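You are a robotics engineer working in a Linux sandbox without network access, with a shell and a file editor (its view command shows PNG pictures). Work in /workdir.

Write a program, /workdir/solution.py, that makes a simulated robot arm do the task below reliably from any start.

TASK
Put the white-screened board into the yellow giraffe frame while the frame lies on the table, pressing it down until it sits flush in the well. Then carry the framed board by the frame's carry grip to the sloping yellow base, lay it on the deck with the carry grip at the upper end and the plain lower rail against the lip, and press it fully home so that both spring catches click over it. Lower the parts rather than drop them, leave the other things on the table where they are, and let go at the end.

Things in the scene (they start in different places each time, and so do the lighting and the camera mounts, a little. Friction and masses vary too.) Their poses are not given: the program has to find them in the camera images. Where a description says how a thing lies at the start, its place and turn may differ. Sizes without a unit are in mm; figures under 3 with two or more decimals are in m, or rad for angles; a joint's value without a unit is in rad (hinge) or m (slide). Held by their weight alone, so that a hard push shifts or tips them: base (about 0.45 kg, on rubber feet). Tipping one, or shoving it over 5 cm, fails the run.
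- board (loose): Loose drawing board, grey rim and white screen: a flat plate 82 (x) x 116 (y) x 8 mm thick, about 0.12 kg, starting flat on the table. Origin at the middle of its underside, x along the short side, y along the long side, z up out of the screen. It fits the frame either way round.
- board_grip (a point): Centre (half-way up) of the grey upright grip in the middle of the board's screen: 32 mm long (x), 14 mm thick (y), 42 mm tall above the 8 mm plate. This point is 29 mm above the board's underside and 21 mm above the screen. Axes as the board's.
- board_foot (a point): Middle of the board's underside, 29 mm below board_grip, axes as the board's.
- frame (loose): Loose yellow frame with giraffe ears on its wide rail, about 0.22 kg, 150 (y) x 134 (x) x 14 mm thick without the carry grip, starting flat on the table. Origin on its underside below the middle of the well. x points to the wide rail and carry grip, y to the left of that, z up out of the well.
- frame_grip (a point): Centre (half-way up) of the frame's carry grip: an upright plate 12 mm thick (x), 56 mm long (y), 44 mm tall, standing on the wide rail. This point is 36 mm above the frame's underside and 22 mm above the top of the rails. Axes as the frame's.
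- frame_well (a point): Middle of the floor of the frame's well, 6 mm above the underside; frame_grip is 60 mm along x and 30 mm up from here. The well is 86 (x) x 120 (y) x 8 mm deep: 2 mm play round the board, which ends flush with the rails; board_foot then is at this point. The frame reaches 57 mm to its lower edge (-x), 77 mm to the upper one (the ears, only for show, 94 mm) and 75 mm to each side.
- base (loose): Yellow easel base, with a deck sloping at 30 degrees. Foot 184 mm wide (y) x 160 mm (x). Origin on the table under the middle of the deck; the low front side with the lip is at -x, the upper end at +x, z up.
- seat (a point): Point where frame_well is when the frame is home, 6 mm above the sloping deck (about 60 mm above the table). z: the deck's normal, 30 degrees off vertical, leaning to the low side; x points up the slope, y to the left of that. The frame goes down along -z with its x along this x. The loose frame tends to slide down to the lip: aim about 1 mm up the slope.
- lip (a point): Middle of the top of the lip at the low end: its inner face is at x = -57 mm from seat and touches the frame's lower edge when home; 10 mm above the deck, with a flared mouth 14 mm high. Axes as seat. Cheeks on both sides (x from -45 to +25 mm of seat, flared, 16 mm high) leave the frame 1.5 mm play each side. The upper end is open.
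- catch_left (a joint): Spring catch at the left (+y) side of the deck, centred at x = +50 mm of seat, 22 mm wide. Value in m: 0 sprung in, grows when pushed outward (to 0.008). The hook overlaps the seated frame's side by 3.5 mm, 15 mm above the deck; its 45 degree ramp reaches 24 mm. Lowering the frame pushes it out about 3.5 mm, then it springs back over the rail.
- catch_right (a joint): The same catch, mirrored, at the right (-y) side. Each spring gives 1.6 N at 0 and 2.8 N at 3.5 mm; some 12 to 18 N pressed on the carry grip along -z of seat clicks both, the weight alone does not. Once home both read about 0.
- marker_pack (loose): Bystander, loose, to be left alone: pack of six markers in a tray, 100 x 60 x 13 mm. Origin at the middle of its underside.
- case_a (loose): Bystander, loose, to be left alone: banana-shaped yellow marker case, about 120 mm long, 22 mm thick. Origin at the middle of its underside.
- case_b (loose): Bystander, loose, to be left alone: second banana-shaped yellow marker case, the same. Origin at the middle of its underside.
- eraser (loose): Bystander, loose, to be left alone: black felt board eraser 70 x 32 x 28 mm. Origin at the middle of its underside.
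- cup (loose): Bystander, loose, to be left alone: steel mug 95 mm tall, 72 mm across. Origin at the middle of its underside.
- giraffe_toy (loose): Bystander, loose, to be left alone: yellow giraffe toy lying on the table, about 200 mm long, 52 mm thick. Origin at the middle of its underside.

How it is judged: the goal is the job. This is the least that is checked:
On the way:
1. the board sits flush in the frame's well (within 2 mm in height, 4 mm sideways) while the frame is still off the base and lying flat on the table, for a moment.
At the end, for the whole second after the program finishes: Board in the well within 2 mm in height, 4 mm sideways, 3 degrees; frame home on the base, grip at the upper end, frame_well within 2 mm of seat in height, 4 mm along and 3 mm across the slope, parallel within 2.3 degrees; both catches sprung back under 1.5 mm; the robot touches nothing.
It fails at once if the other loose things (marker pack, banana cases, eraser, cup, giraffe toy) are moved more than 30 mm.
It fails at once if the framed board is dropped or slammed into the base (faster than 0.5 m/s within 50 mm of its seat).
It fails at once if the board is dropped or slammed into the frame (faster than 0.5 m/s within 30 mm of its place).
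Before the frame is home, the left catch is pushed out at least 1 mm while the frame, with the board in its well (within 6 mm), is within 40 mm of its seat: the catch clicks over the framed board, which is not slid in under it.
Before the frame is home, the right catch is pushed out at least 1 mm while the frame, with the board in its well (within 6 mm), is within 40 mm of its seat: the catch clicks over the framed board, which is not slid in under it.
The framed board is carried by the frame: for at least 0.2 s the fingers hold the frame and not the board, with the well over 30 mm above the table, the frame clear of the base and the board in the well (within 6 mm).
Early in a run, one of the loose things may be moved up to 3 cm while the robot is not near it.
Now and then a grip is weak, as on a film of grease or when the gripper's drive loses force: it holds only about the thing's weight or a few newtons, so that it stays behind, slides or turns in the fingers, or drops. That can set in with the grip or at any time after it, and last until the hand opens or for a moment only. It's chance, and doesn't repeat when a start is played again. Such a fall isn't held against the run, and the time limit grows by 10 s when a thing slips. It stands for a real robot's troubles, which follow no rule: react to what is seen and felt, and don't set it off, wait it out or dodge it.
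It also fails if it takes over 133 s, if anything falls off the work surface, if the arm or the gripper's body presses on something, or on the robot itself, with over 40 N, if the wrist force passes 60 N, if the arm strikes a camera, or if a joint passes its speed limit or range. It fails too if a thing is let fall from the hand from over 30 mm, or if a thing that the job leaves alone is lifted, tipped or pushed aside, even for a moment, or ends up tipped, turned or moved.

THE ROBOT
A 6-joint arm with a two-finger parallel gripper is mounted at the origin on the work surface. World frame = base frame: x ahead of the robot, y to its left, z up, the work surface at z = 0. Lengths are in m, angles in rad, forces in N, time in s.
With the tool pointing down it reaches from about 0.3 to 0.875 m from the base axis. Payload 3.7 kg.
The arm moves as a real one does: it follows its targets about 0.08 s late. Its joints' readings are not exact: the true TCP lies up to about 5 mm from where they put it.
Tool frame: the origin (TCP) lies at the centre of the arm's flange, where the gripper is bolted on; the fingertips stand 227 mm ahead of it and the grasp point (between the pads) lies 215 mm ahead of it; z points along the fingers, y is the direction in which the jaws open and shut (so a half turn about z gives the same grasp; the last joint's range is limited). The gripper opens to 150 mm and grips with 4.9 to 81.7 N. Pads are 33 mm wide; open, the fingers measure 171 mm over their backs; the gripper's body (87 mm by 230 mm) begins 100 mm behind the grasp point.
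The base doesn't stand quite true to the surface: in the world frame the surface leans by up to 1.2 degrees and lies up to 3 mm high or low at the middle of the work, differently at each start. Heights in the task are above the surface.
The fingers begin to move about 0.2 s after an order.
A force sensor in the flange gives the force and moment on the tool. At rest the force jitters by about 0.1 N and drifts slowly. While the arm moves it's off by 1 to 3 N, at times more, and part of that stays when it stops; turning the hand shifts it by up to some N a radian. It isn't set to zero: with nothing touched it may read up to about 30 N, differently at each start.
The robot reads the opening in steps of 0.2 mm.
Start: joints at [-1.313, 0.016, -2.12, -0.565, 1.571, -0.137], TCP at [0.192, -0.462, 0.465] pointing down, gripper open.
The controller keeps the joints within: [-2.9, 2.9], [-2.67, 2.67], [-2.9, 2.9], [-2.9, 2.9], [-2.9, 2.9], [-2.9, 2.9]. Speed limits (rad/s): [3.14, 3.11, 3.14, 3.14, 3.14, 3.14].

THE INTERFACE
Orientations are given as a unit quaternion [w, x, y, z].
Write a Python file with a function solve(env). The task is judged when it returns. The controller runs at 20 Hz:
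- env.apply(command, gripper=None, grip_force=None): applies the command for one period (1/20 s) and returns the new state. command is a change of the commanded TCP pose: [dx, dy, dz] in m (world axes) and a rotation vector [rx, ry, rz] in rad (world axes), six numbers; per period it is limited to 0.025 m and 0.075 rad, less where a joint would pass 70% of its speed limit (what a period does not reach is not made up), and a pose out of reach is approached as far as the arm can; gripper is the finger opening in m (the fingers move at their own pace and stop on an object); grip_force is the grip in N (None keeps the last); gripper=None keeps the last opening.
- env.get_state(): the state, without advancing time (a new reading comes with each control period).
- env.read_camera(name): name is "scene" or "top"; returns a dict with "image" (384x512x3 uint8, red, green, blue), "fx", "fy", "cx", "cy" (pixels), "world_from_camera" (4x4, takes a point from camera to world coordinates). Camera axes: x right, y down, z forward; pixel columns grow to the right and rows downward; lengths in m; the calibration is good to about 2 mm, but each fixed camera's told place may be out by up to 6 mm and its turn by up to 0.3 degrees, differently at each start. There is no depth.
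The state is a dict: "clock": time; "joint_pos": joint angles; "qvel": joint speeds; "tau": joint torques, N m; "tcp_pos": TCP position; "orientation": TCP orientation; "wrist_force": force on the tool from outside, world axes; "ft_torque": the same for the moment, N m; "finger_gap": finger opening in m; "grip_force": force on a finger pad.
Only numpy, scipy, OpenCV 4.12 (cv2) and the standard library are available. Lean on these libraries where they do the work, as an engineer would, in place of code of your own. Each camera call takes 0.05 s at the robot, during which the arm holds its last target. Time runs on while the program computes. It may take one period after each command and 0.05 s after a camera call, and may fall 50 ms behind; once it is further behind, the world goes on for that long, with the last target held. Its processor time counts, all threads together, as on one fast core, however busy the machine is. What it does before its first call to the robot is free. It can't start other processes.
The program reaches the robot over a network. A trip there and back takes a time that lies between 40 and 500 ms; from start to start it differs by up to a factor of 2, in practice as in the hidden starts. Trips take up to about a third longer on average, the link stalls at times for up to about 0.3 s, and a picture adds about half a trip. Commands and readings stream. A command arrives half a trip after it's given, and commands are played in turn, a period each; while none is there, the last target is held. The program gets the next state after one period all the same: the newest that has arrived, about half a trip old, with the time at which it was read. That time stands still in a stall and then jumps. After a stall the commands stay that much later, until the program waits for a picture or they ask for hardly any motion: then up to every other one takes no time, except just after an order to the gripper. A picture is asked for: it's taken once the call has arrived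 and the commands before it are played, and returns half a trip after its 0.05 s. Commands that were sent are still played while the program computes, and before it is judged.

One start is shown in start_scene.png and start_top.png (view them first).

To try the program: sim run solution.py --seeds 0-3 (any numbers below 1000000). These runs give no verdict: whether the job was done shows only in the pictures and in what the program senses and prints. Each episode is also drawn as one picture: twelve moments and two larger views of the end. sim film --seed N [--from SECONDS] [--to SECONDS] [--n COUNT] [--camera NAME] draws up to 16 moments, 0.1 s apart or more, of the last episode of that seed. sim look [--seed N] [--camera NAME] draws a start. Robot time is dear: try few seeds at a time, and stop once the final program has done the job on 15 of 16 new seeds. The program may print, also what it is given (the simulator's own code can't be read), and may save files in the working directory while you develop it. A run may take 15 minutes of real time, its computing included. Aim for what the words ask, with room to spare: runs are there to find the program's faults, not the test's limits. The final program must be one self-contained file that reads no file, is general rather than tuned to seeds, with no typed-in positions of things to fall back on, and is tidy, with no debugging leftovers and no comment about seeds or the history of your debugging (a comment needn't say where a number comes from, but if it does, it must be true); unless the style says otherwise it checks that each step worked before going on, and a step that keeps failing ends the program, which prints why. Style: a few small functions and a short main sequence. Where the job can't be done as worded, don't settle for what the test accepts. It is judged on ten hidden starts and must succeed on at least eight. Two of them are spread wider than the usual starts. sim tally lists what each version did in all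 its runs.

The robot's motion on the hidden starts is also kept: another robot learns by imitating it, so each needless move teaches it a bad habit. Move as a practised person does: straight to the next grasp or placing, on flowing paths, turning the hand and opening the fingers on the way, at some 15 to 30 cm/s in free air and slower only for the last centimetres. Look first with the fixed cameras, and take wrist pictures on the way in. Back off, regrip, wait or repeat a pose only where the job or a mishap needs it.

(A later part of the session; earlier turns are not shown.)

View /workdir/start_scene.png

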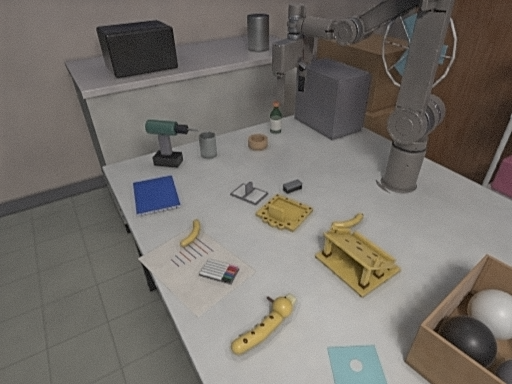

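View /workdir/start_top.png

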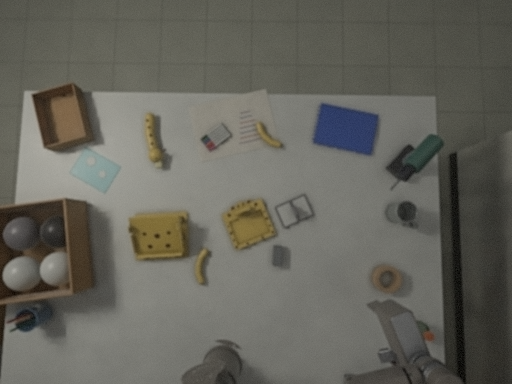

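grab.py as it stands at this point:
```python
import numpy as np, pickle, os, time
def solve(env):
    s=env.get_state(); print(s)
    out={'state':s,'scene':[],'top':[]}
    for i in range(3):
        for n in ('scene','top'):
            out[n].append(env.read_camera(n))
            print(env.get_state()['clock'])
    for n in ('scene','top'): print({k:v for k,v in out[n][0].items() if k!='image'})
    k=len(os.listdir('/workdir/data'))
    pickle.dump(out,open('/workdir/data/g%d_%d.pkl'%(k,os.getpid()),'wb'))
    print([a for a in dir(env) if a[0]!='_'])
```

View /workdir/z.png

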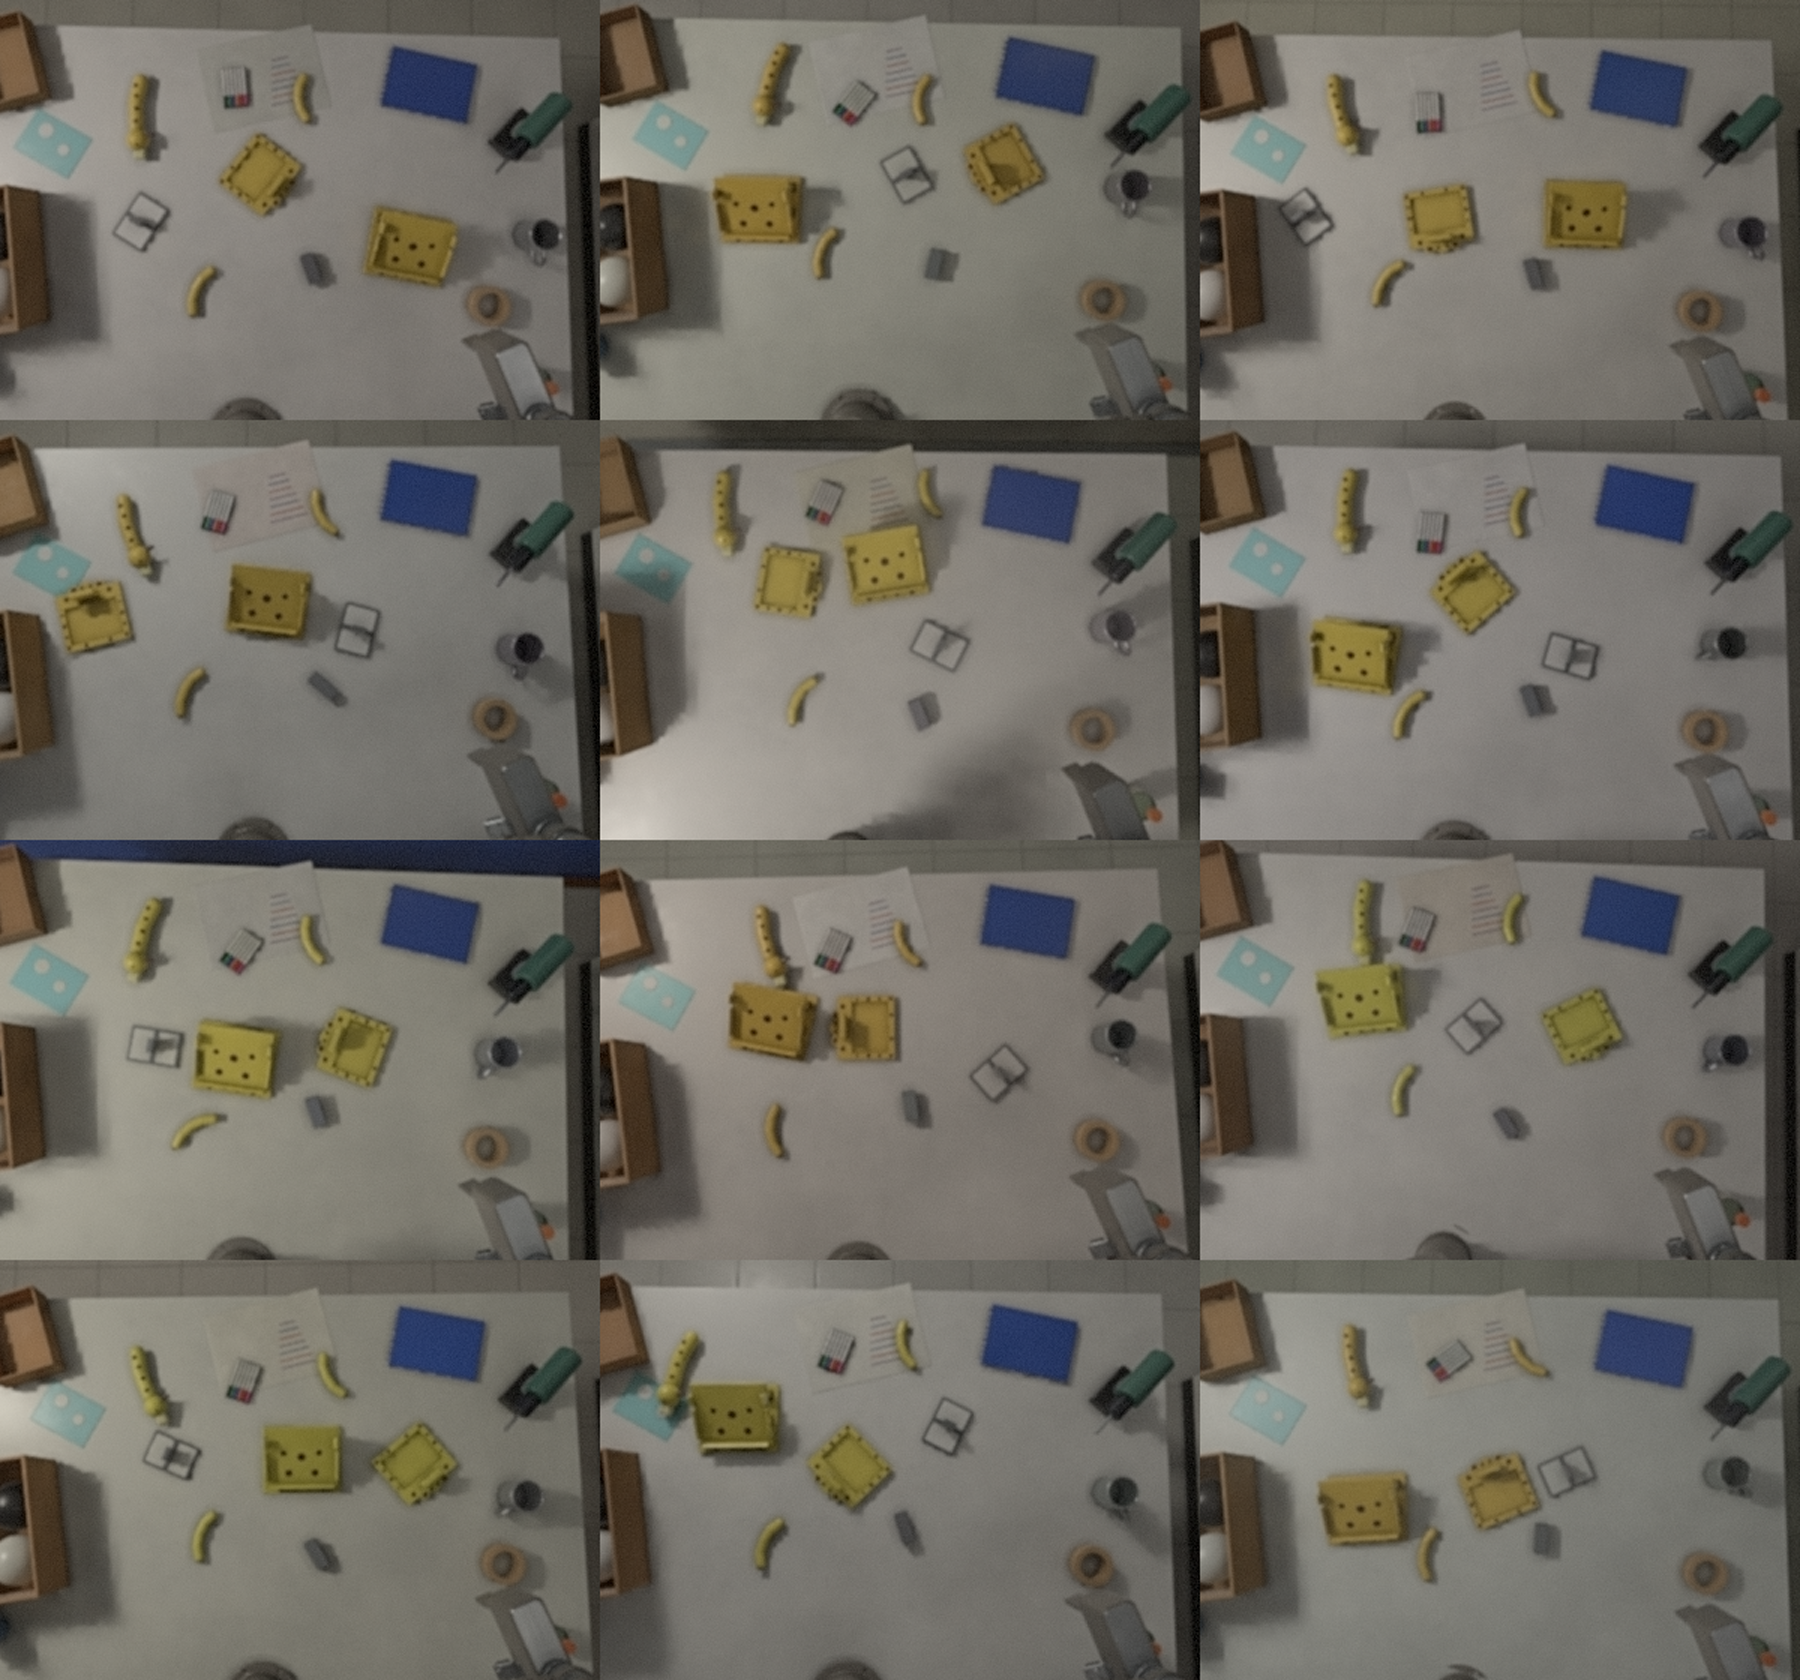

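```bash
cd /workdir; mv data/g0* data/old0.pkl; cat > grab.py <<'E'
import numpy as np, pickle, os, time
def solve(env):
    out={'state':env.get_state()}
    for n in ('scene','top'):
        out[n]=[env.read_camera(n)]
    print(env.get_state()['clock'])
    f='/workdir/data/g_%d.pkl'%time.time_ns(); print(f)
    pickle.dump(out,open(f,'wb'))
E
sim run grab.py --seeds 1-9 --film | tee log; ls pics
```

```text
seed 1: ran (2.94 s)
  peaks (forces smoothed over 0.04 s; joint_speed as a share of its limit): {'wrist_N': 0.03, 'joint_speed': 0.0}
  printed:
    1.3833
    /workdir/data/g_1799217331271440253.pkl
seed 2: ran (2.38 s)
  peaks (forces smoothed over 0.04 s; joint_speed as a share of its limit): {'wrist_N': 0.02, 'joint_speed': 0.0}
  printed:
    0.9167
    /workdir/data/g_1799217330695520839.pkl
seed 3: ran (2.83 s)
  peaks (forces smoothed over 0.04 s; joint_speed as a share of its limit): {'wrist_N': 0.03, 'joint_speed': 0.0}
  printed:
    1.3
    /workdir/data/g_1799217330951923621.pkl
seed 4: ran (2.95 s)
  peaks (forces smoothed over 0.04 s; joint_speed as a share of its limit): {'wrist_N': 0.04, 'joint_speed': 0.0}
  printed:
    1.375
    /workdir/data/g_1799217331287723682.pkl
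seed 5: ran (2.47 s)
  peaks (forces smoothed over 0.04 s; joint_speed as a share of its limit): {'wrist_N': 0.02, 'joint_speed': 0.0}
  printed:
    0.9833
    /workdir/data/g_1799217334577872865.pkl
seed 6: ran (2.63 s)
  peaks (forces smoothed over 0.04 s; joint_speed as a share of its limit): {'wrist_N': 0.02, 'joint_speed': 0.0}
  printed:
    0.95
    /workdir/data/g_1799217335267016542.pkl
seed 7: ran (2.96 s)
  peaks (forces smoothed over 0.04 s; joint_speed as a share of its limit): {'wrist_N': 0.03, 'joint_speed': 0.0}
  printed:
    1.4
    /workdir/data/g_1799217335847856149.pkl
seed 8: ran (3.0 s)
  peaks (forces smoothed over 0.04 s; joint_speed as a share of its limit): {'wrist_N': 0.03, 'joint_speed': 0.0}
  printed:
    1.425
    /workdir/data/g_1799217336029843001.pkl
seed 9: ran (2.95 s)
  peaks (forces smoothed over 0.04 s; joint_speed as a share of its limit): {'wrist_N': 0.02, 'joint_speed': 0.0}
  printed:
    1.4
    /workdir/data/g_1799217338912377719.pkl
9 run
look_1.png
look_10.png
look_11.png
look_12.png
look_2.png
look_3.png
look_4.png
look_5.png
look_6.png
look_7.png
look_8.png
look_9.png
```

```bash
cd /workdir; i=1; for f in $(grep -o '/workdir/data/.*pkl' log); do mv $f data/s$i.pkl; i=$((i+1)); done; mv data/old0.pkl data/s0.pkl; sim film --seed 1 --n 1; sim film --seed 1 --n 1 --camera foo; ls pics; python3 -c "
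import cv2,numpy as np,pickle
ims=[pickle.load(open(f'data/s{i}.pkl','rb'))['scene'][0]['image'][140:350,170:450,::-1] for i in range(1,10)]
cv2.imwrite('z.png',cv2.resize(np.vstack([np.hstack(ims[i:i+3]) for i in range(0,9,3)]),None,fx=2.3,fy=2.3,interpolation=cv2.INTER_CUBIC))
for i in range(10):
  d=pickle.load(open(f'data/s{i}.pkl','rb'))
  print([(round(d[n][0]['fx'],1),round(d[n][0]['cx'],1),round(d[n][0]['cy'],1),d[n][0]['world_from_camera'][:3,3].round(3)) for n in ('scene','top')])
"
```

View /workdir/z.png

```text
picture: /workdir/pics/part_0_1.png
look_1.png
look_10.png
look_11.png
look_12.png
look_2.png
look_3.png
look_4.png
look_5.png
look_6.png
look_7.png
look_8.png
look_9.png
part_0_1.png
[(351.2, 257.6, 195.0, array([1.037, 0.69 , 0.793])), (349.5, 255.7, 193.0, array([ 0.455, -0.144,  1.214]))]
[(351.2, 257.6, 195.0, array([1.052, 0.678, 0.734])), (349.5, 255.7, 193.0, array([ 0.457, -0.119,  1.234]))]
[(351.2, 257.6, 195.0, array([1.053, 0.694, 0.78 ])), (349.5, 255.7, 193.0, array([ 0.444, -0.12 ,  1.237]))]
[(351.2, 257.6, 195.0, array([1.04 , 0.685, 0.781])), (349.5, 255.7, 193.0, array([ 0.437, -0.127,  1.234]))]
[(351.2, 257.6, 195.0, array([1.062, 0.717, 0.763])), (349.5, 255.7, 193.0, array([ 0.452, -0.129,  1.24 ]))]
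[(351.2, 257.6, 195.0, array([1.043, 0.673, 0.78 ])), (349.5, 255.7, 193.0, array([ 0.447, -0.129,  1.222]))]
[(351.2, 257.6, 195.0, array([1.05 , 0.69 , 0.773])), (349.5, 255.7, 193.0, array([ 0.491, -0.139,  1.229]))]
[(351.2, 257.6, 195.0, array([1.024, 0.669, 0.762])), (349.5, 255.7, 193.0, array([ 0.422, -0.149,  1.216]))]
[(351.2, 257.6, 195.0, array([1.075, 0.699, 0.737])), (349.5, 255.7, 193.0, array([ 0.477, -0.11 ,  1.228]))]
[(351.2, 257.6, 195.0, array([1.054, 0.711, 0.741])), (349.5, 255.7, 193.0, array([ 0.464, -0.112,  1.238]))]
refused: cameras: scene, top
```

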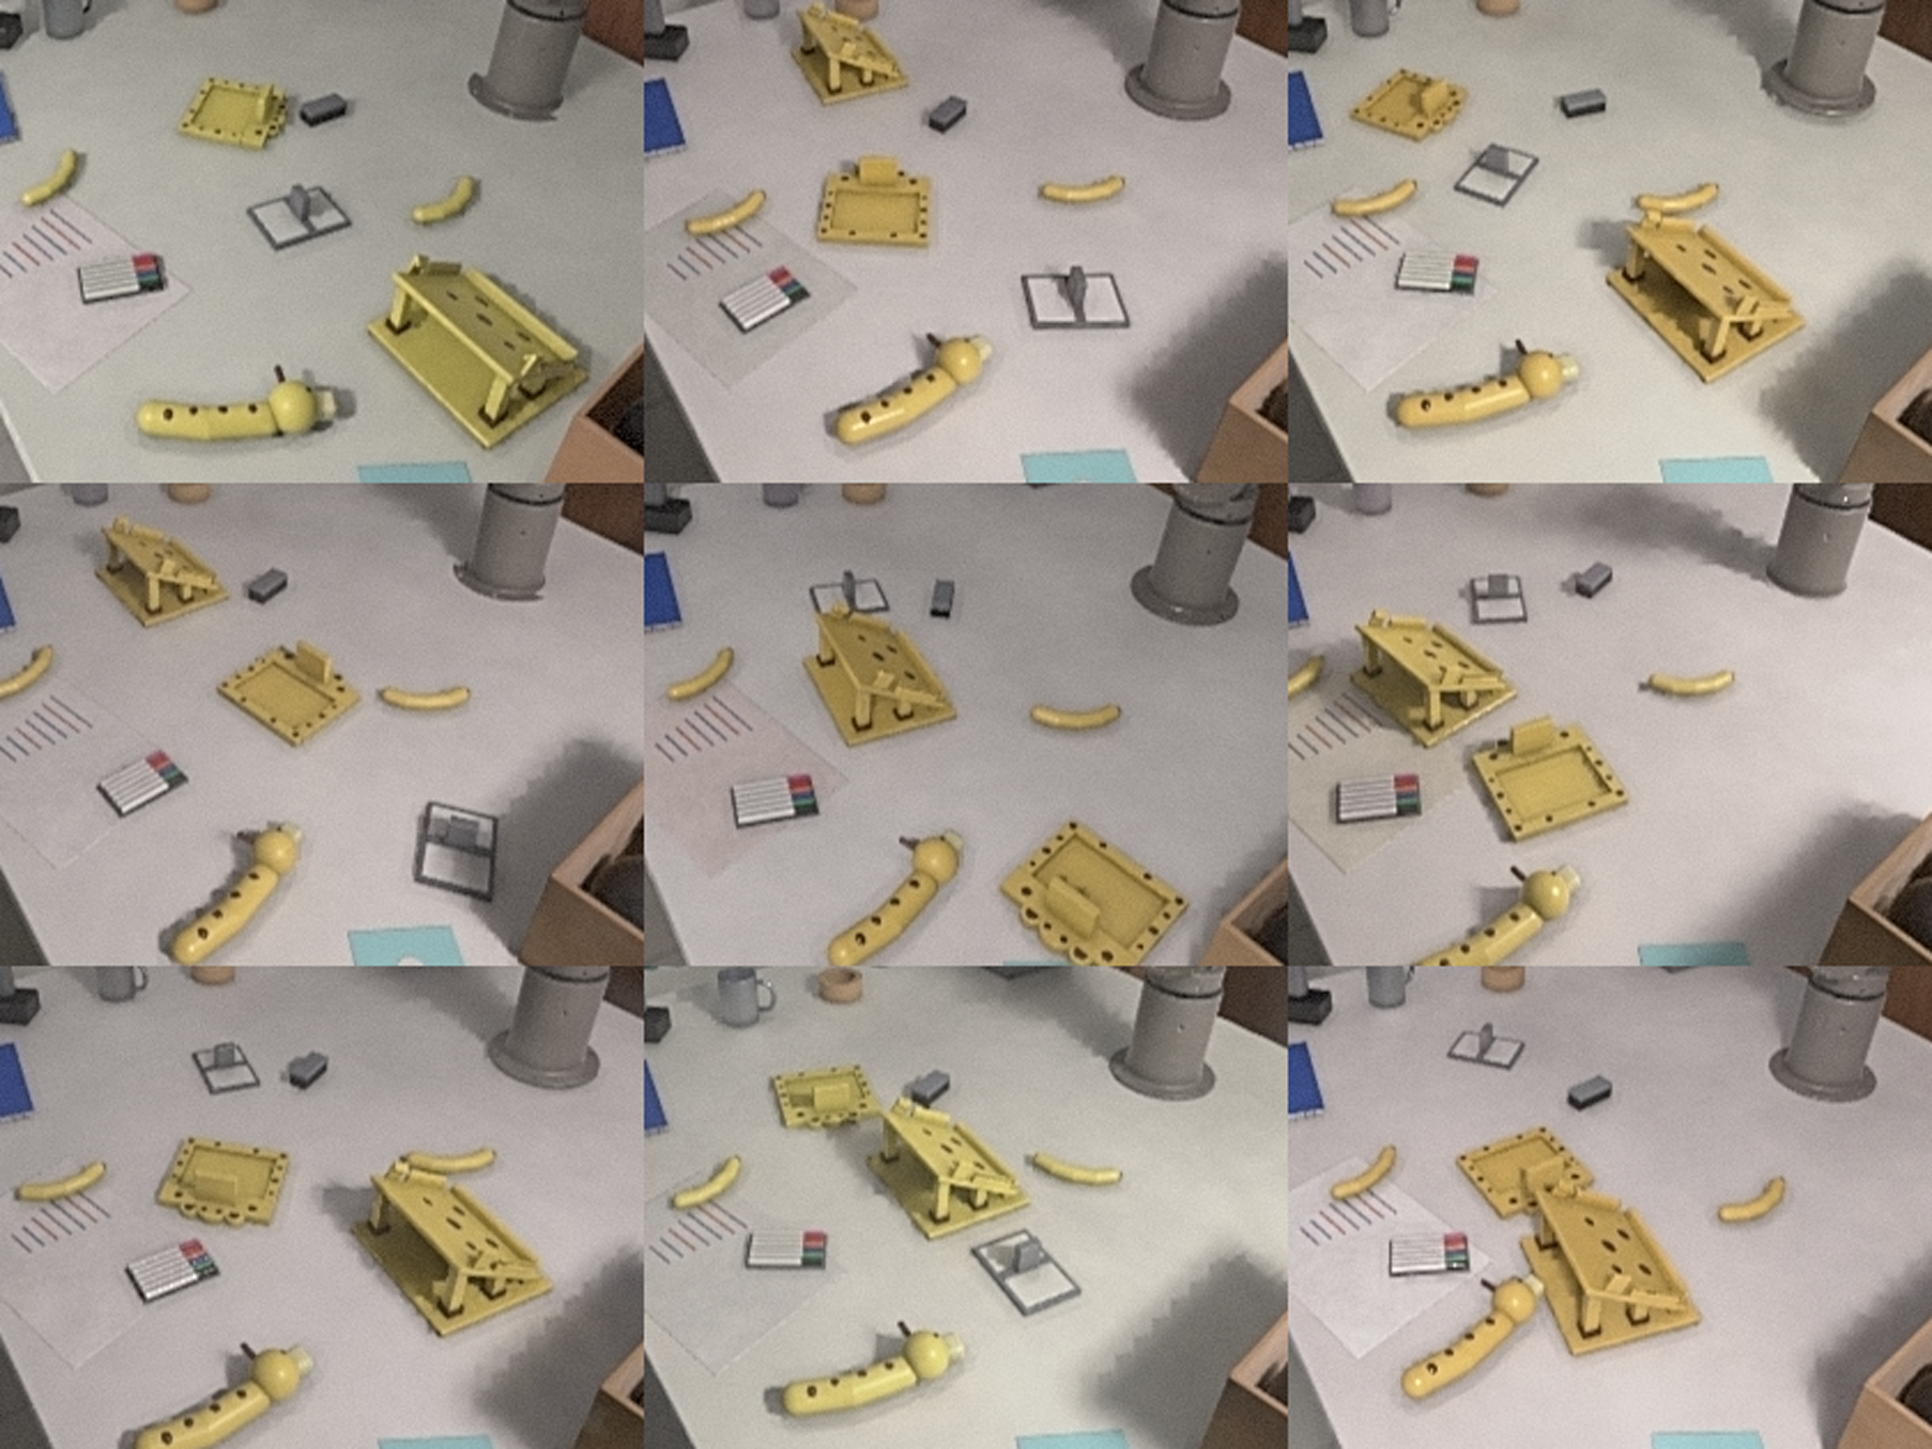

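View /workdir/pics/part_0_1.png

```bash
cd /workdir; python3 -c "
import cv2,numpy as np,pickle
def L(i,n='scene'): return pickle.load(open(f'data/s{i}.pkl','rb'))[n][0]['image'][:,:,::-1]
c=[L(1)[240:340,325:435],L(5)[275:375,310:420],L(6)[175:275,185:295],L(4)[250:350,320:430],L(9)[215:315,260:370],L(2)[225:325,315:425]]
cv2.imwrite('z.png',cv2.resize(np.vstack([np.hstack(c[:3]),np.hstack(c[3:])]),None,fx=6,fy=6,interpolation=cv2.INTER_CUBIC))
"
```

View /workdir/z.png

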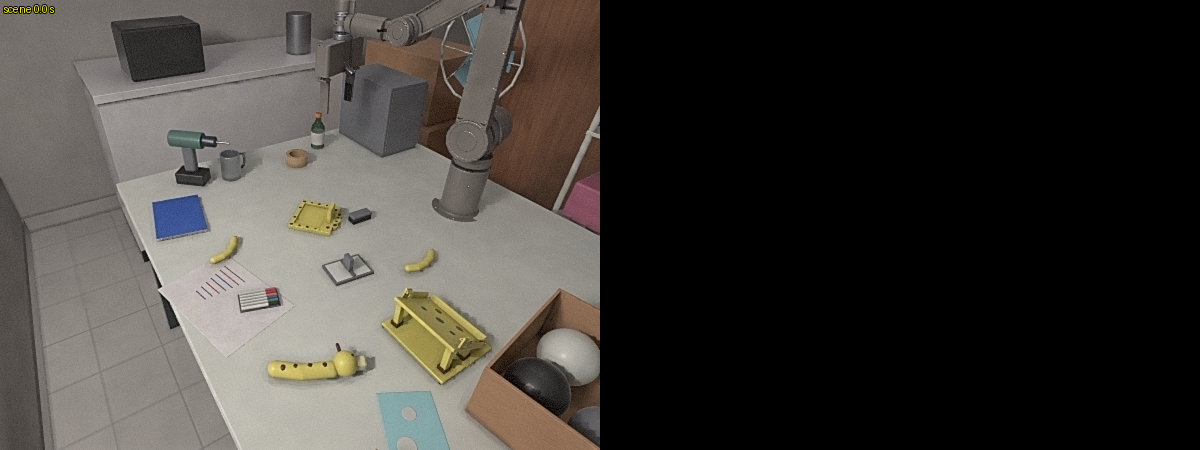

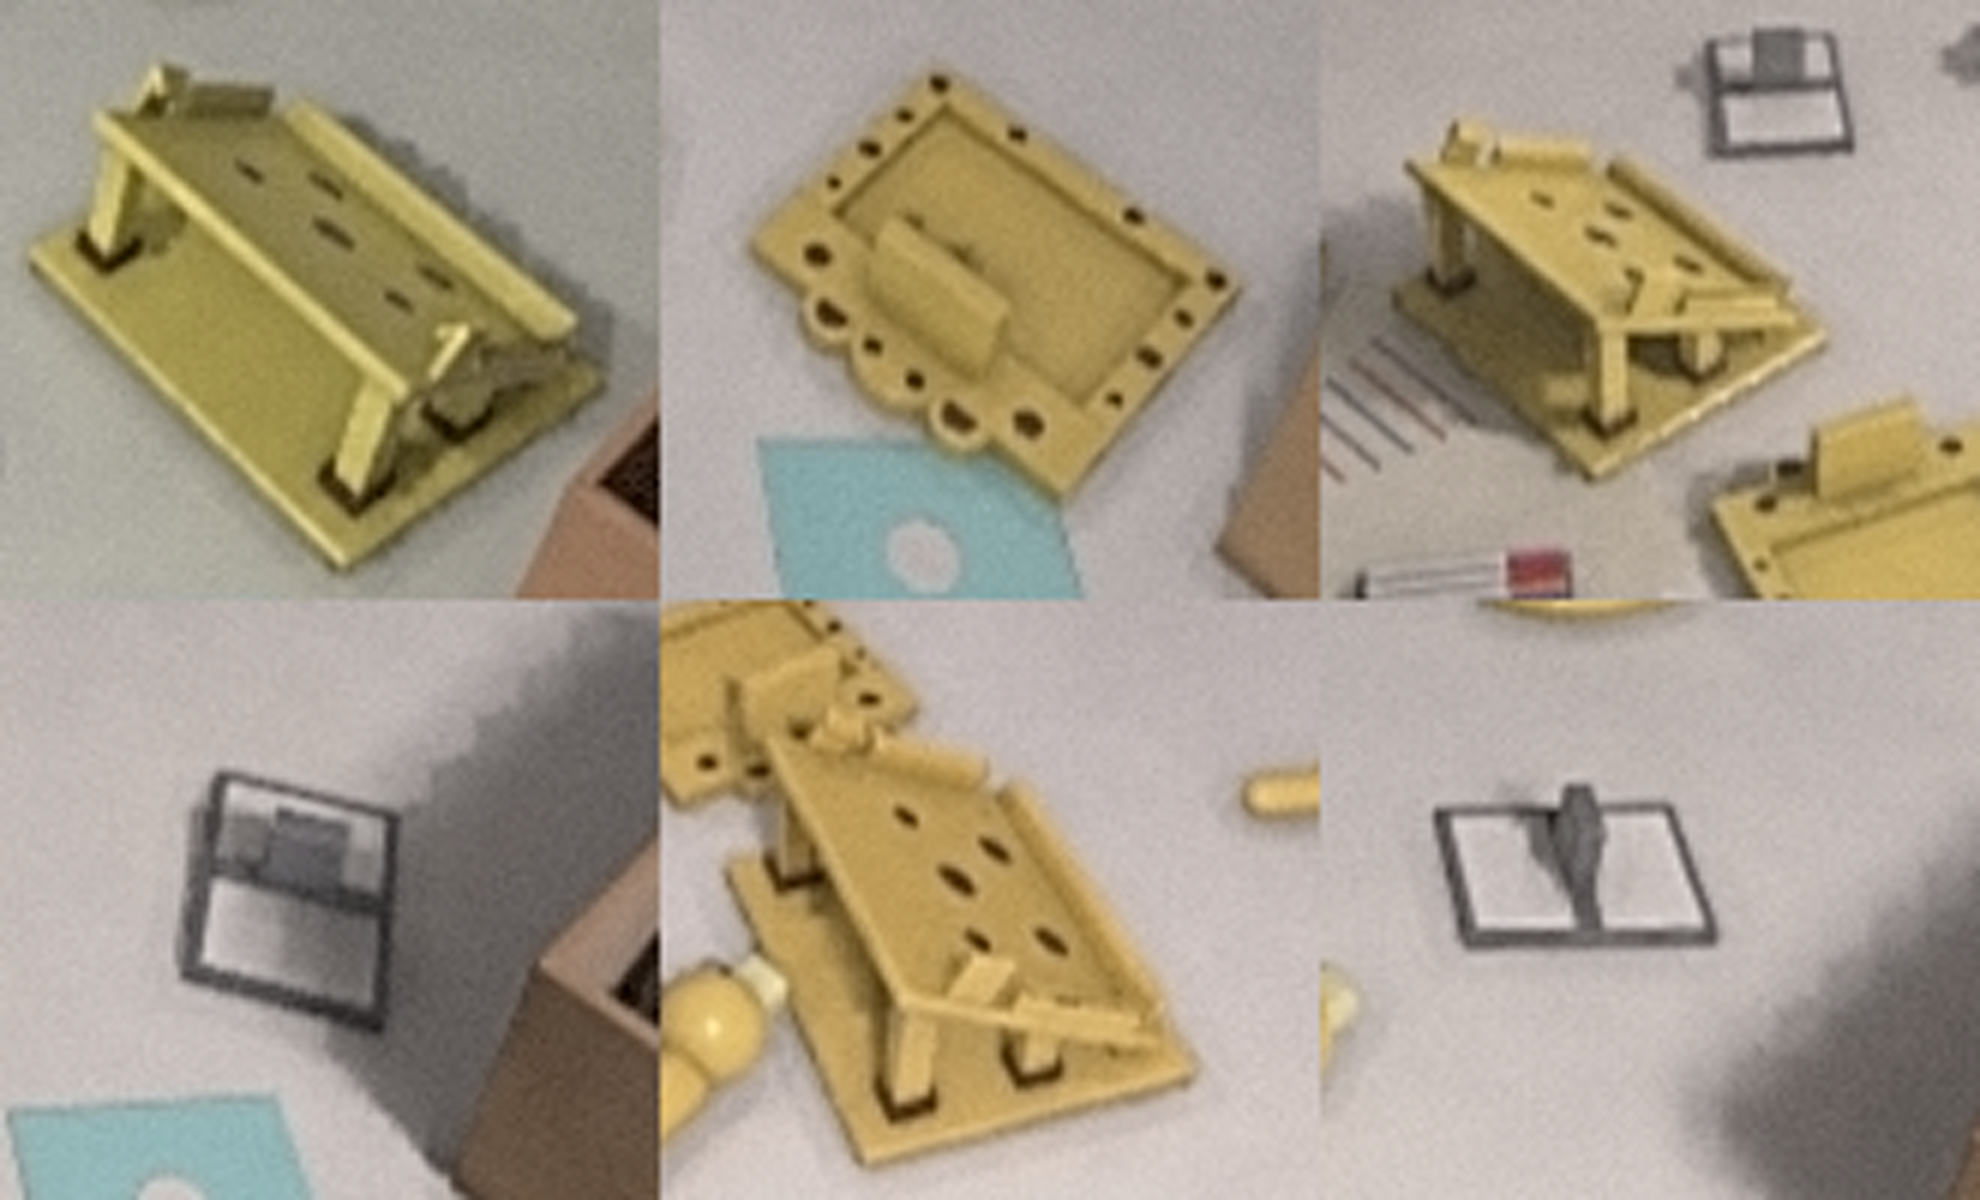

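```bash
cd /workdir; cat > rect.py <<'E'
import cv2,numpy as np,pickle
def load(i): 
    d=pickle.load(open(f'data/s{i}.pkl','rb')); return {n:d[n][0] for n in ('scene','top')}
def proj(v,P):
    T=np.linalg.inv(v['world_from_camera']); q=P@T[:3,:3].T+T[:3,3]
    return np.stack([v['fx']*q[...,0]/q[...,2]+v['cx'],v['fy']*q[...,1]/q[...,2]+v['cy']],-1)
def back(v,uv,z):
    T=v['world_from_camera']; d=T[:3,:3]@[(uv[0]-v['cx'])/v['fx'],(uv[1]-v['cy'])/v['fy'],1]
    return T[:3,3]+d*(z-T[2,3])/d[2]
if __name__=='__main__':
    v=load(5)['scene']
    f=lambda p,ox,oy,X,Y:((p[0]-X+.5)/6-.5+ox,(p[1]-Y+.5)/6-.5+oy)
    cs=[back(v,f(p,310,275,660,0),.014) for p in [(935,58),(1240,285),(1062,490),(752,235)]]
    cs=np.array(cs);print(cs,[np.linalg.norm(cs[i]-cs[i-1]) for i in range(4)])
    sp=[(938,83),(904,116),(869,149),(833,182),(817,254),(1017,133),(1134,214),(1216,279),(1184,317),(1150,357),(1115,399),(1027,424),(873,345),(914,380),(828,315),(957,417)]
    src=np.float32([(935,58),(1242,287),(1064,488),(752,235)])
    dst=np.float32([(-57,-75),(-57,75),(77,75),(77,-75)])
    H=cv2.getPerspectiveTransform(src,dst)
    print(cv2.perspectiveTransform(np.float32([sp]),H).round(1))
    # base
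    from scipy.optimize import least_squares
    v=load(9)['scene']
    g=lambda p:f(p,260,215,660,600)
    c=np.array([back(v,g(p),.008) for p in [(725,865),(868,1152),(1197,1068)]]);print(c,np.linalg.norm(c[1]-c[0]),np.linalg.norm(c[2]-c[1]))
    o=(c[0]+c[2])/2;o[2]=0;ex=c[1]-c[2];ex/=np.linalg.norm(ex);ey=np.cross([0,0,1],ex);R=np.c_[ex,ey,[0,0,1]]
    for p in [(790,885),(905,1118),(1035,1082)]: print('hoof near corner',((back(v,g(p),.008)-o)@R*1e3).round(1))
    n=R@[-.5,0,.866];p0=o+[0,0,.055];C=v['world_from_camera'][:3,3]
    for p in [(905,816),(994,850),(957,880),(977,940),(1051,940),(903,995),(765,735)]:
        d=back(v,g(p),0)-C;q=C+d*((p0-C)@n)/(d@n)-p0;print('deck',(np.array([q@(R@[.866,0,.5]),q@ey])*1e3).round(1))
E
python3 rect.py
```

```text
[[0.48940631 0.26866118 0.014     ]
 [0.45567444 0.41784256 0.014     ]
 [0.58499145 0.44859352 0.014     ]
 [0.62131532 0.30422339 0.014     ]] [np.float64(0.13661865858037742), np.float64(0.15294746101556939), np.float64(0.1329229497669308), np.float64(0.14886960287646675)]
[[[-46.8 -66.6]
  [-21.1 -66.7]
  [  4.4 -67. ]
  [ 29.8 -67.6]
  [ 63.9 -51.5]
  [-50.9 -29.2]
  [-53.7  26.2]
  [-52.2  65.8]
  [-26.2  66.4]
  [  0.6  66.8]
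  [ 27.9  67.5]
  [ 64.3  50. ]
  [ 81.5 -11.4]
  [ 82.1   8.7]
  [ 84.  -31.7]
  [ 82.9  29.6]]]
[[0.65035744 0.09607642 0.008     ]
 [0.68564038 0.26847565 0.008     ]
 [0.5344985  0.30252869 0.008     ]] 0.17597266628616506 0.15493055778491377
hoof near corner [ 53.6 -66.5   8. ]
hoof near corner [54.  76.2  8. ]
hoof near corner [-7.7 74.6  8. ]
deck [  7.9 -46.4]
deck [-42.6 -37.1]
deck [-2.4 -6.3]
deck [ 7.9 33.9]
deck [-43.5  22. ]
deck [73.5 79.9]
deck [ 74.1 -83. ]
```

```bash
cd /workdir; cat > vis.py <<'E'
import cv2
import numpy as np
from scipy.spatial.transform import Rotation

MM = 1e-3
cv2.setNumThreads(1)


def pose(position=(0, 0, 0), turn=(0, 0, 0)):
    """4x4 pose from a position and a rotation vector."""
    T = np.eye(4)
    T[:3, :3] = cv2.Rodrigues(np.array(turn, float))[0]
    T[:3, 3] = position
    return T


def rotvec(R):
    return Rotation.from_matrix(R[:3, :3]).as_rotvec()


def inv(T):
    return np.linalg.inv(T)


def carry(T, points):
    return np.asarray(points) @ T[:3, :3].T + T[:3, 3]


def yaw_of(T):
    return np.arctan2(T[1, 0], T[0, 0])


def prism(outline, z0, z1, paint, at=np.eye(4)):
    """Faces of an upright prism over a counter-clockwise outline in mm (only its top if it has no height)."""
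    low, high = (carry(at, np.c_[outline, np.full(len(outline), z)] * MM) for z in (z0, z1))
    sides = [np.array([low[i - 1], low[i], high[i], high[i - 1]]) for i in range(len(outline))]
    return [(face, paint) for face in [high] + (sides + [low[::-1]] if z1 > z0 else [])]


def box(x0, x1, y0, y1, z0, z1, paint, at=np.eye(4)):
    (x0, x1), (y0, y1) = sorted((x0, x1)), sorted((y0, y1))
    return prism([(x0, y0), (x1, y0), (x1, y1), (x0, y1)], z0, z1, paint, at)


def disc(x, y, radius, z0, z1, paint, at=np.eye(4)):
    angles = np.arange(10) * np.pi / 5
    return prism(np.c_[x + radius * np.cos(angles), y + radius * np.sin(angles)], z0, z1, paint, at)


PAINTS = {'table': (150, 150, 150), 'yellow': (165, 135, 55), 'brown': (60, 35, 20), 'grey': (70, 70, 72),
          'grip': (95, 95, 98), 'white': (165, 165, 165), 'robot': (110, 110, 110)}


class Shape:
    """Convex faces; those of one paint that face the same way share a shade."""

    def __init__(self, faces):
        most = max(len(f) for f, _ in faces)
        self.corners = np.array([np.vstack([f] + [f[-1:]] * (most - len(f))) for f, _ in faces])
        normals = np.cross(self.corners[:, 1] - self.corners[:, 0], self.corners[:, 2] - self.corners[:, 1])
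        self.normals = normals / np.linalg.norm(normals, axis=1, keepdims=True)
        keys = [(paint, *np.round(n * 1.4)) for (_, paint), n in zip(faces, self.normals)]
        shades = sorted(set(keys))
        self.shades = [shades.index(k) for k in keys]
        self.paints = [k[0] for k in shades]


def project(view, points):
    """Pixels of points given in the camera's axes."""
    return points[..., :2] / points[..., 2:] * (view['fx'], view['fy']) + (view['cx'], view['cy'])


def rays(view, u, v):
    return (u - view['cx']) / view['fx'], (v - view['cy']) / view['fy']


def window(view, shape, T, margin):
    uv = project(view, carry(T, shape.corners.reshape(-1, 3)))
    size = view['image'].shape[1::-1]
    return (*np.clip(uv.min(0) - margin, 0, size).astype(int), *np.clip(uv.max(0) + margin + 1, 0, size).astype(int))


def render(view, things, roi, fine):
    """Draw (shape, pose in the camera) pairs. Returns each shade's share of each pixel, its paint and owner, and 1/depth."""
    u0, v0, u1, v1 = roi
    w, h = u1 - u0, v1 - v0
    x, y = rays(view, u0 - .5 + (np.arange(w * fine, dtype='f4') + .5) / fine, v0 - .5 + (np.arange(h * fine, dtype='f4') + .5) / fine)
    x, y = x.astype('f4'), y.astype('f4')
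    label, near = np.zeros((len(y), len(x)), np.int32), np.zeros((len(y), len(x)), 'f4')
    paints, owners = ['table'], [-1]
    for owner, (shape, T) in enumerate(things):
        corners, normals = carry(T, shape.corners), shape.normals @ T[:3, :3].T
        offset = np.sum(normals * corners[:, 0], 1)
        p = corners[..., :2] / corners[..., 2:]
        edge = np.roll(p, -1, 1) - p
        slope = edge[..., 0] / np.where(edge[..., 1] == 0, 1, edge[..., 1])
        c0, c1, r0, r1 = (np.searchsorted(g, f(p[..., k], 1)) for k, g in enumerate((x, y)) for f in (np.min, np.max))
        for i in np.flatnonzero((offset < 0) & (c1 > c0) & (r1 > r0)):
            xs, ys, area = x[c0[i]:c1[i]], y[r0[i]:r1[i], None], np.s_[r0[i]:r1[i], c0[i]:c1[i]]
            cross = (p[i, :, 0] + (ys - p[i, :, 1]) * slope[i]).astype('f4')
            left = cross[:, edge[i, :, 1] > 0].max(1, keepdims=True)
            right = cross[:, edge[i, :, 1] < 0].min(1, keepdims=True)
            a, b, c = (normals[i] / offset[i]).astype('f4')
            depth = a * xs + (b * ys + c)
            hit = (xs >= left) & (xs < right) & (depth > near[area])
            np.copyto(near[area], depth, where=hit)
            np.copyto(label[area], len(paints) + shape.shades[i], where=hit)
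        paints += shape.paints
        owners += [owner] * len(shape.paints)
    pixel = (np.arange(len(y)) // fine * w)[:, None] + np.arange(len(x)) // fine
    share = np.bincount((pixel * len(paints) + label).ravel(), minlength=h * w * len(paints)).reshape(h, w, -1)
    seen = share.any((0, 1)) | (np.arange(len(paints)) == 0)
    near = cv2.dilate(near, np.ones((fine, fine)))[fine // 2::fine, fine // 2::fine]
    return share[..., seen].astype('f4') / fine ** 2, np.array(paints)[seen], np.array(owners)[seen], near


def blur(image, sigma):
    return cv2.GaussianBlur(image, (0, 0), sigma, borderType=cv2.BORDER_REPLICATE).reshape(image.shape)


YCC = np.array([[.299, .587, .114], [.5, -.419, -.081], [-.169, -.331, .5]], 'f4')
PSF = {'scene': [.45, 1.0], 'top': [.9, 1.2]}
KEEP = {}

def compare(view, things, frozen=None):
    """Compare the first of the things with the picture: normal equations for its twist in its own axes, and the match."""
    shape, T = things[0]
    u0, v0, u1, v1 = roi = frozen['roi'] if frozen else window(view, shape, T, 5)
    share, paints, owners, near = render(view, things, roi, frozen['fine'] if frozen else 4)
    h, w = near.shape
    seen = view['image'][v0:v1, u0:u1].astype('f4') @ YCC.T
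    grow = lambda a, n: cv2.dilate(a, np.ones((n, n)))
    mine = grow(near * (share[..., owners == 0].sum(2) > 0), 5)
    hidden = grow(share[..., paints == 'robot'].sum(2), 3) > 0
    used = (mine > 0) & ~hidden
    if frozen: used = frozen['used']
    if used.sum() < 60:
        return np.zeros((6, 6)), np.zeros(6), 0.
    soft = [blur(share, s) for s in PSF[view['name']]]
    soft = [soft[0], soft[1], soft[1]]
    weight, light = used.astype('f4'), np.ones((h, w), 'f4')
    for _ in range(3):
        if frozen: weight = frozen['weight']
        A = [(s * light[..., None])[used] for s in soft]
        solve = [np.linalg.solve((a.T * weight[used]) @ a + 1e-3 * np.eye(len(paints)), a.T * weight[used]).astype('f4') for a in A]
        model = np.dstack([s @ (m @ seen[used][:, c]) for c, (s, m) in enumerate(zip(soft, solve))])
        light = (blur(weight * seen[..., 0] * model[..., 0], 3) + 1) / (blur(weight * model[..., 0] ** 2, 3) + 1)
        error = seen - model * light[..., None]
        noise = frozen['noise'] if frozen else 1.5 * np.median(np.abs(error[used]), 0) + .3
        if not frozen: weight = (used / (1 + np.sum((error / noise) ** 2, 2) / 9)).astype('f4')
    if frozen: return (error[used] / noise * np.sqrt(weight[used])[:, None]).ravel()
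    KEEP.update(roi=roi, used=used, weight=weight, noise=noise, seen=seen, model=model * light[..., None], error=error)
    v, u = np.nonzero(used)
    x, y = rays(view, u + u0, v + v0)
    points = carry(inv(T), np.c_[x, y, np.ones(len(x))] / mine[used][:, None])
    others = grow(near * (share[..., owners > 0].sum(2) > .9), 3)
    owned = others[used] <= mine[used]
    flow = []
    for axis, r, f in ((0, x, view['fx']), (1, y, view['fy'])):
        d = (T[axis, :3] - r[:, None] * T[2, :3]) * (f * mine[used] * owned)[:, None]
        flow.append(np.c_[d, np.cross(points, d)])
    H, g = np.zeros((6, 6)), np.zeros(6)
    for c in range(3):
        dv, du = (d[used] * light[used] for d in np.gradient(model[..., c]))
        J = -(du[:, None] * flow[0] + dv[:, None] * flow[1])
        J = (J - A[c] @ (solve[c] @ J)) / noise[c]
        H += (J.T * weight[used]) @ J
        g += (J.T * weight[used]) @ error[used][:, c] / noise[c]
    return H, g, 1 - error[used][:, 0].var() / seen[used][:, 0].var()


def twist(T):
    return np.r_[T[:3, 3], (T[2, 1] - T[1, 2]) / 2, (T[0, 2] - T[2, 0]) / 2, (T[1, 0] - T[0, 1]) / 2]


FLOOR = np.diag([.3 * MM] * 3 + [.004] * 3) ** 2

def adjust(arrange, sigma, rounds=6, verbose=False):
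    """Gauss-Newton fit of parameters x ~ N(0, sigma); arrange(x) lists (view, things) to compare."""
    x = np.zeros(len(sigma))
    for _ in range(rounds):
        sights = arrange(x)
        nudged = [arrange(x + 1e-6 * e) for e in np.eye(len(x))]
        H, g, matches = np.diag(np.power(sigma, -2.)), -x / np.square(sigma), []
        for k, (view, things) in enumerate(sights):
            back = inv(things[0][1])
            D = np.array([twist(back @ n[k][1][0][1]) for n in nudged]).T / 1e-6
            Hk, gk, match = compare(view, things)
            temper = D.T @ inv(np.eye(6) + Hk @ FLOOR)
            H, g = H + temper @ Hk @ D, g + temper @ gk
            matches.append(match)
        step = np.linalg.solve(H, g)
        x += step
        if verbose: print(np.abs(step).max().round(5), np.round(matches, 2))
        if step @ H @ step < .1: break
    return x, matches, inv(H)


def marks(image):
    """Yellowness and thin dark detail: both change little with the light."""
    image = image.astype('f4') + 8
    r, g, b = cv2.split(image)
    luma = blur(r + g + b, .7)
    dark = 1 - luma / cv2.morphologyEx(luma, cv2.MORPH_CLOSE, np.ones((7, 7)))
    return np.dstack([np.clip(((r + g) / 2 - b) / (r + g + b) * 3 - .15, 0, .5), np.minimum(dark, .35) * 2.5])


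def search(view, cam, shape, poses, reach, field):
    """Slide drawings of the shape over the picture; for each pose gives (score, pose moved level to the best place)."""
    found = []
    for T in poses:
        Tc = inv(cam) @ T
        u0, v0, u1, v1 = roi = window(view, shape, Tc, 4)
        share, paints, _, _ = render(view, [(shape, Tc)], roi, 2)
        drawing = marks(blur(share @ np.array([PAINTS[p] for p in paints], 'f4'), PSF[view['name']][0]))
        n = int(reach * view['fx'] / Tc[2, 3])
        a, b = max(u0 - n, 0), max(v0 - n, 0)
        area = field[b:v1 + n, a:u1 + n]
        scores = 1 - cv2.matchTemplate(area, drawing, cv2.TM_SQDIFF) / np.sum(drawing ** 2)
        _, score, _, (du, dv) = cv2.minMaxLoc(scores)
        ray = cam[:3, :3] @ (*rays(view, *(project(view, Tc[:3, 3]) + (a + du - u0, b + dv - v0))), 1)
        moved = T.copy()
        moved[:3, 3] = cam[:3, 3] + ray * (T[2, 3] - cam[2, 3]) / ray[2]
        found.append((score, moved))
    return sorted(found, key=lambda f: -f[0])
E
cat > models.py <<'E'
from vis import *
P0 = dict(
 board=dict(px=36,py0=5,py1=53),
 frame=dict(**{f's{i}{k}':v for i,s in enumerate([(-47,-67,4.5),(-21,-67,3.5),(4,-67,4),(30,-67,3),(64,-51,5.5),(-51,-29,4),(-52,27,4),(-51,66,4.5),(-26,67,3.5),(1,67,4.5),(28,67,3),(64,51,5.5),(82,-10,3.5),(82,10,3.5)]) for k,v in zip('xyr',s)},
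   ex=82,ey=31,er=12,ez=12,ix=82,ir=7,hx=76,hr=19,hz=13.5),
 base=dict(**{f's{i}{k}':v for i,s in enumerate([(10,-40,5),(-40,-30,6),(0,0,7),(10,40,5),(-40,30,6)]) for k,v in zip('xyr',s)},
   fx0=-80,fx1=80,fy=92,fz0=2,fz1=8,dx0=-65,dx1=78,dy=84,dt=6,dz=54.8,l0=46,l1=-15,ly=68,lw=7,hw=10,hz=15,lipy=76,lipt=5,liph=14,cht=5,chh=16,cy0=72,cy1=84,ch=22))
def board(p):
    return Shape(box(-41,41,-58,58,0,8,'grey')+box(-16,16,-7,7,8,50,'grip')+sum((box(-p['px'],p['px'],s*p['py0'],s*p['py1'],8.1,8.1,'white') for s in (1,-1)),[]))
def frame(p):
    f=box(-57,-43,-75,75,0,14,'yellow')+box(43,77,-75,75,0,14,'yellow')+box(-43,43,-60,60,6,6,'yellow')+box(54,66,-28,28,14,58,'yellow')
    f+=disc(p['hx'],0,p['hr'],0,p['hz'],'yellow')
    for s in (1,-1):
        f+=box(-43,43,60*s,75*s,0,14,'yellow')+disc(p['ex'],s*p['ey'],p['er'],0,p['ez'],'yellow')+disc(p['ix'],s*p['ey'],p['ir'],p['ez']+.1,p['ez']+.1,'brown')
    for i in range(14): f+=disc(p[f's{i}x'],p[f's{i}y'],p[f's{i}r'],14.2,14.2,'brown')
    return Shape(f)
def base(p):
    D=pose((0,0,p['dz']*MM),(0,-np.pi/6,0))
    f=box(p['fx0'],p['fx1'],-p['fy'],p['fy'],p['fz0'],p['fz1'],'yellow')+box(p['dx0'],p['dx1'],-p['dy'],p['dy'],-p['dt'],0,'yellow',D)
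    f+=box(-57-p['lipt'],-57,-p['lipy'],p['lipy'],0,p['liph'],'yellow',D)
    for s in (1,-1):
        f+=box(-45,25,76.5*s,(76.5+p['cht'])*s,0,p['chh'],'yellow',D)+box(39,61,p['cy0']*s,p['cy1']*s,0,p['ch'],'yellow',D)
        for x in (p['l0'],p['l1']):
            y=s*p['ly'];a=p['lw'];b=p['hw']
            f+=box(x-a,x+a,y-a,y+a,p['fz1'],p['dz']-5+x*.577,'yellow')+box(x-b,x+b,y-b,y+b,p['fz1'],p['hz'],'brown')
    for i in range(5): f+=disc(p[f's{i}x'],p[f's{i}y'],p[f's{i}r'],.2,.2,'brown',D)
    return Shape(f)
MAKE=dict(board=board,frame=frame,base=base)
E
cat > t1.py <<'E'
from models import *
import rect,time,pickle,sys
def load(i):
    vs=rect.load(i)
    for n in vs: vs[n]['name']=n
    return vs
def coarse(vs,S):
    v=vs['top'];cam=v['world_from_camera'];F=marks(v['image']);out={}
    for n,span in (('base',36),('frame',36),('board',18)):
        t=time.time()
        r=search(v,cam,S[n],[pose((.55,0,0),(0,0,a*np.pi/18)) for a in range(span)],.42,F)
        s0=r[0][0]
        r=search(v,cam,S[n],[pose(r[0][1][:3,3],(0,0,a*np.pi/18)) for a in range(span)],.04,F)
        out[n]=r[0][1]
        print(n,round(s0,2),[(round(s,2),round(np.degrees(yaw_of(T)))) for s,T in r[:5]],r[0][1][:2,3].round(3),round(time.time()-t,2))
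        u0,v0,u1,v1=roi=window(v,S[n],inv(cam)@out[n],0)
        F[v0:v1,u0:u1]*=render(v,[(S[n],inv(cam)@out[n])],roi,1)[0][...,:1]
    return out
if __name__=='__main__':
    S={n:MAKE[n](P0[n]) for n in MAKE}
    res={}
    for i in range(10):
        print(i);res[i]=coarse(load(i),S)
    pickle.dump(res,open('coarse.pkl','wb'))
E
export OMP_NUM_THREADS=1 OPENBLAS_NUM_THREADS=1; python3 t1.py
```

```text
0
base 0.66 [(0.68, -10), (0.66, -20), (0.56, 180), (0.56, 170), (0.55, 0)] [0.671 0.145] 0.57
frame 0.62 [(0.62, 30), (0.58, 20), (0.58, -160), (0.57, 100), (0.57, 180)] [ 0.612 -0.091] 0.51
board 0.74 [(0.76, 10), (0.43, 20), (0.38, 0), (0.18, 90), (0.13, 100)] [ 0.468 -0.229] 0.3
1
base 0.64 [(0.72, 0), (0.63, -10), (0.62, 10), (0.58, 90), (0.57, 100)] [0.465 0.353] 0.55
frame 0.64 [(0.65, 130), (0.57, -140), (0.56, -50), (0.55, 50), (0.55, 30)] [ 0.448 -0.189] 0.5
board 0.73 [(0.75, 80), (0.64, 90), (0.31, 70), (0.19, 100), (0.18, 0)] [0.498 0.068] 0.28
2
base 0.72 [(0.77, -10), (0.69, 0), (0.68, -20), (0.67, 170), (0.64, 160)] [ 0.439 -0.369] 0.49
frame 0.68 [(0.69, -130), (0.63, 50), (0.62, -120), (0.62, 140), (0.62, -30)] [ 0.611 -0.013] 0.44
board 0.64 [(0.79, 60), (0.52, 50), (0.51, 70), (0.14, 80), (0.09, 90)] [0.486 0.255] 0.25
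3
base 0.7 [(0.76, 0), (0.67, 10), (0.65, -10), (0.63, 180), (0.61, -170)] [0.488 0.239] 0.42
frame 0.74 [(0.74, 120), (0.67, -60), (0.66, -150), (0.65, 30), (0.65, 40)] [ 0.615 -0.336] 0.39
board 0.74 [(0.74, 120), (0.46, 110), (0.41, 130), (0.15, 100), (0.06, 90)] [ 0.577 -0.102] 0.23
4
base 0.83 [(0.85, 0), (0.77, -10), (0.76, 180), (0.75, 10), (0.73, 170)] [ 0.511 -0.288] 0.4
frame 0.62 [(0.62, -170), (0.57, -80), (0.55, 90), (0.55, 180), (0.55, 10)] [0.51  0.053] 0.37
board 0.56 [(0.72, 130), (0.58, 120), (0.34, 140), (0.17, 110), (0.11, 100)] [0.496 0.366] 0.22
5
base 0.62 [(0.61, -10), (0.55, 0), (0.53, 170), (0.51, -20), (0.5, 180)] [ 0.574 -0.039] 0.41
frame 0.55 [(0.55, 10), (0.54, -170), (0.51, 20), (0.51, 180), (0.5, -160)] [0.531 0.368] 0.39
board 0.7 [(0.74, 70), (0.61, 80), (0.32, 60), (0.21, 90), (0.09, 50)] [ 0.504 -0.241] 0.22
6
base 0.77 [(0.77, 10), (0.7, 0), (0.69, 20), (0.69, -170), (0.65, 180)] [ 0.672 -0.079] 0.42
frame 0.74 [(0.74, -100), (0.7, 80), (0.69, -10), (0.69, 90), (0.68, 0)] [0.629 0.157] 0.4
board 0.74 [(0.77, 150), (0.69, 160), (0.42, 140), (0.3, 170), (0.21, 0)] [ 0.482 -0.208] 0.24
7
base 0.57 [(0.63, -10), (0.6, 0), (0.52, 180), (0.51, 170), (0.48, -170)] [0.445 0.238] 0.41
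frame 0.57 [(0.57, 40), (0.54, 50), (0.52, -140), (0.52, 120), (0.51, -50)] [ 0.59 -0.03] 0.38
board 0.61 [(0.69, 170), (0.63, 160), (0.22, 0), (0.12, 150), (0.09, 90)] [ 0.456 -0.253] 0.22
8
base 0.6 [(0.6, -10), (0.57, 0), (0.51, 180), (0.48, 170), (0.46, 90)] [0.49  0.022] 0.41
frame 0.71 [(0.7, 70), (0.64, -110), (0.63, -20), (0.62, 160), (0.61, 90)] [ 0.518 -0.258] 0.38
board 0.67 [(0.7, 170), (0.46, 0), (0.36, 160), (0.21, 90), (0.15, 80)] [0.513 0.211] 0.2
9
base 0.58 [(0.62, -10), (0.53, -20), (0.53, 0), (0.53, 170), (0.51, 180)] [0.598 0.191] 0.4
frame 0.68 [(0.68, 90), (0.63, -90), (0.6, 0), (0.6, -80), (0.59, 180)] [ 0.578 -0.036] 0.36
board 0.67 [(0.72, 40), (0.53, 50), (0.43, 30), (0.16, 20), (0.14, 60)] [ 0.467 -0.334] 0.21
```

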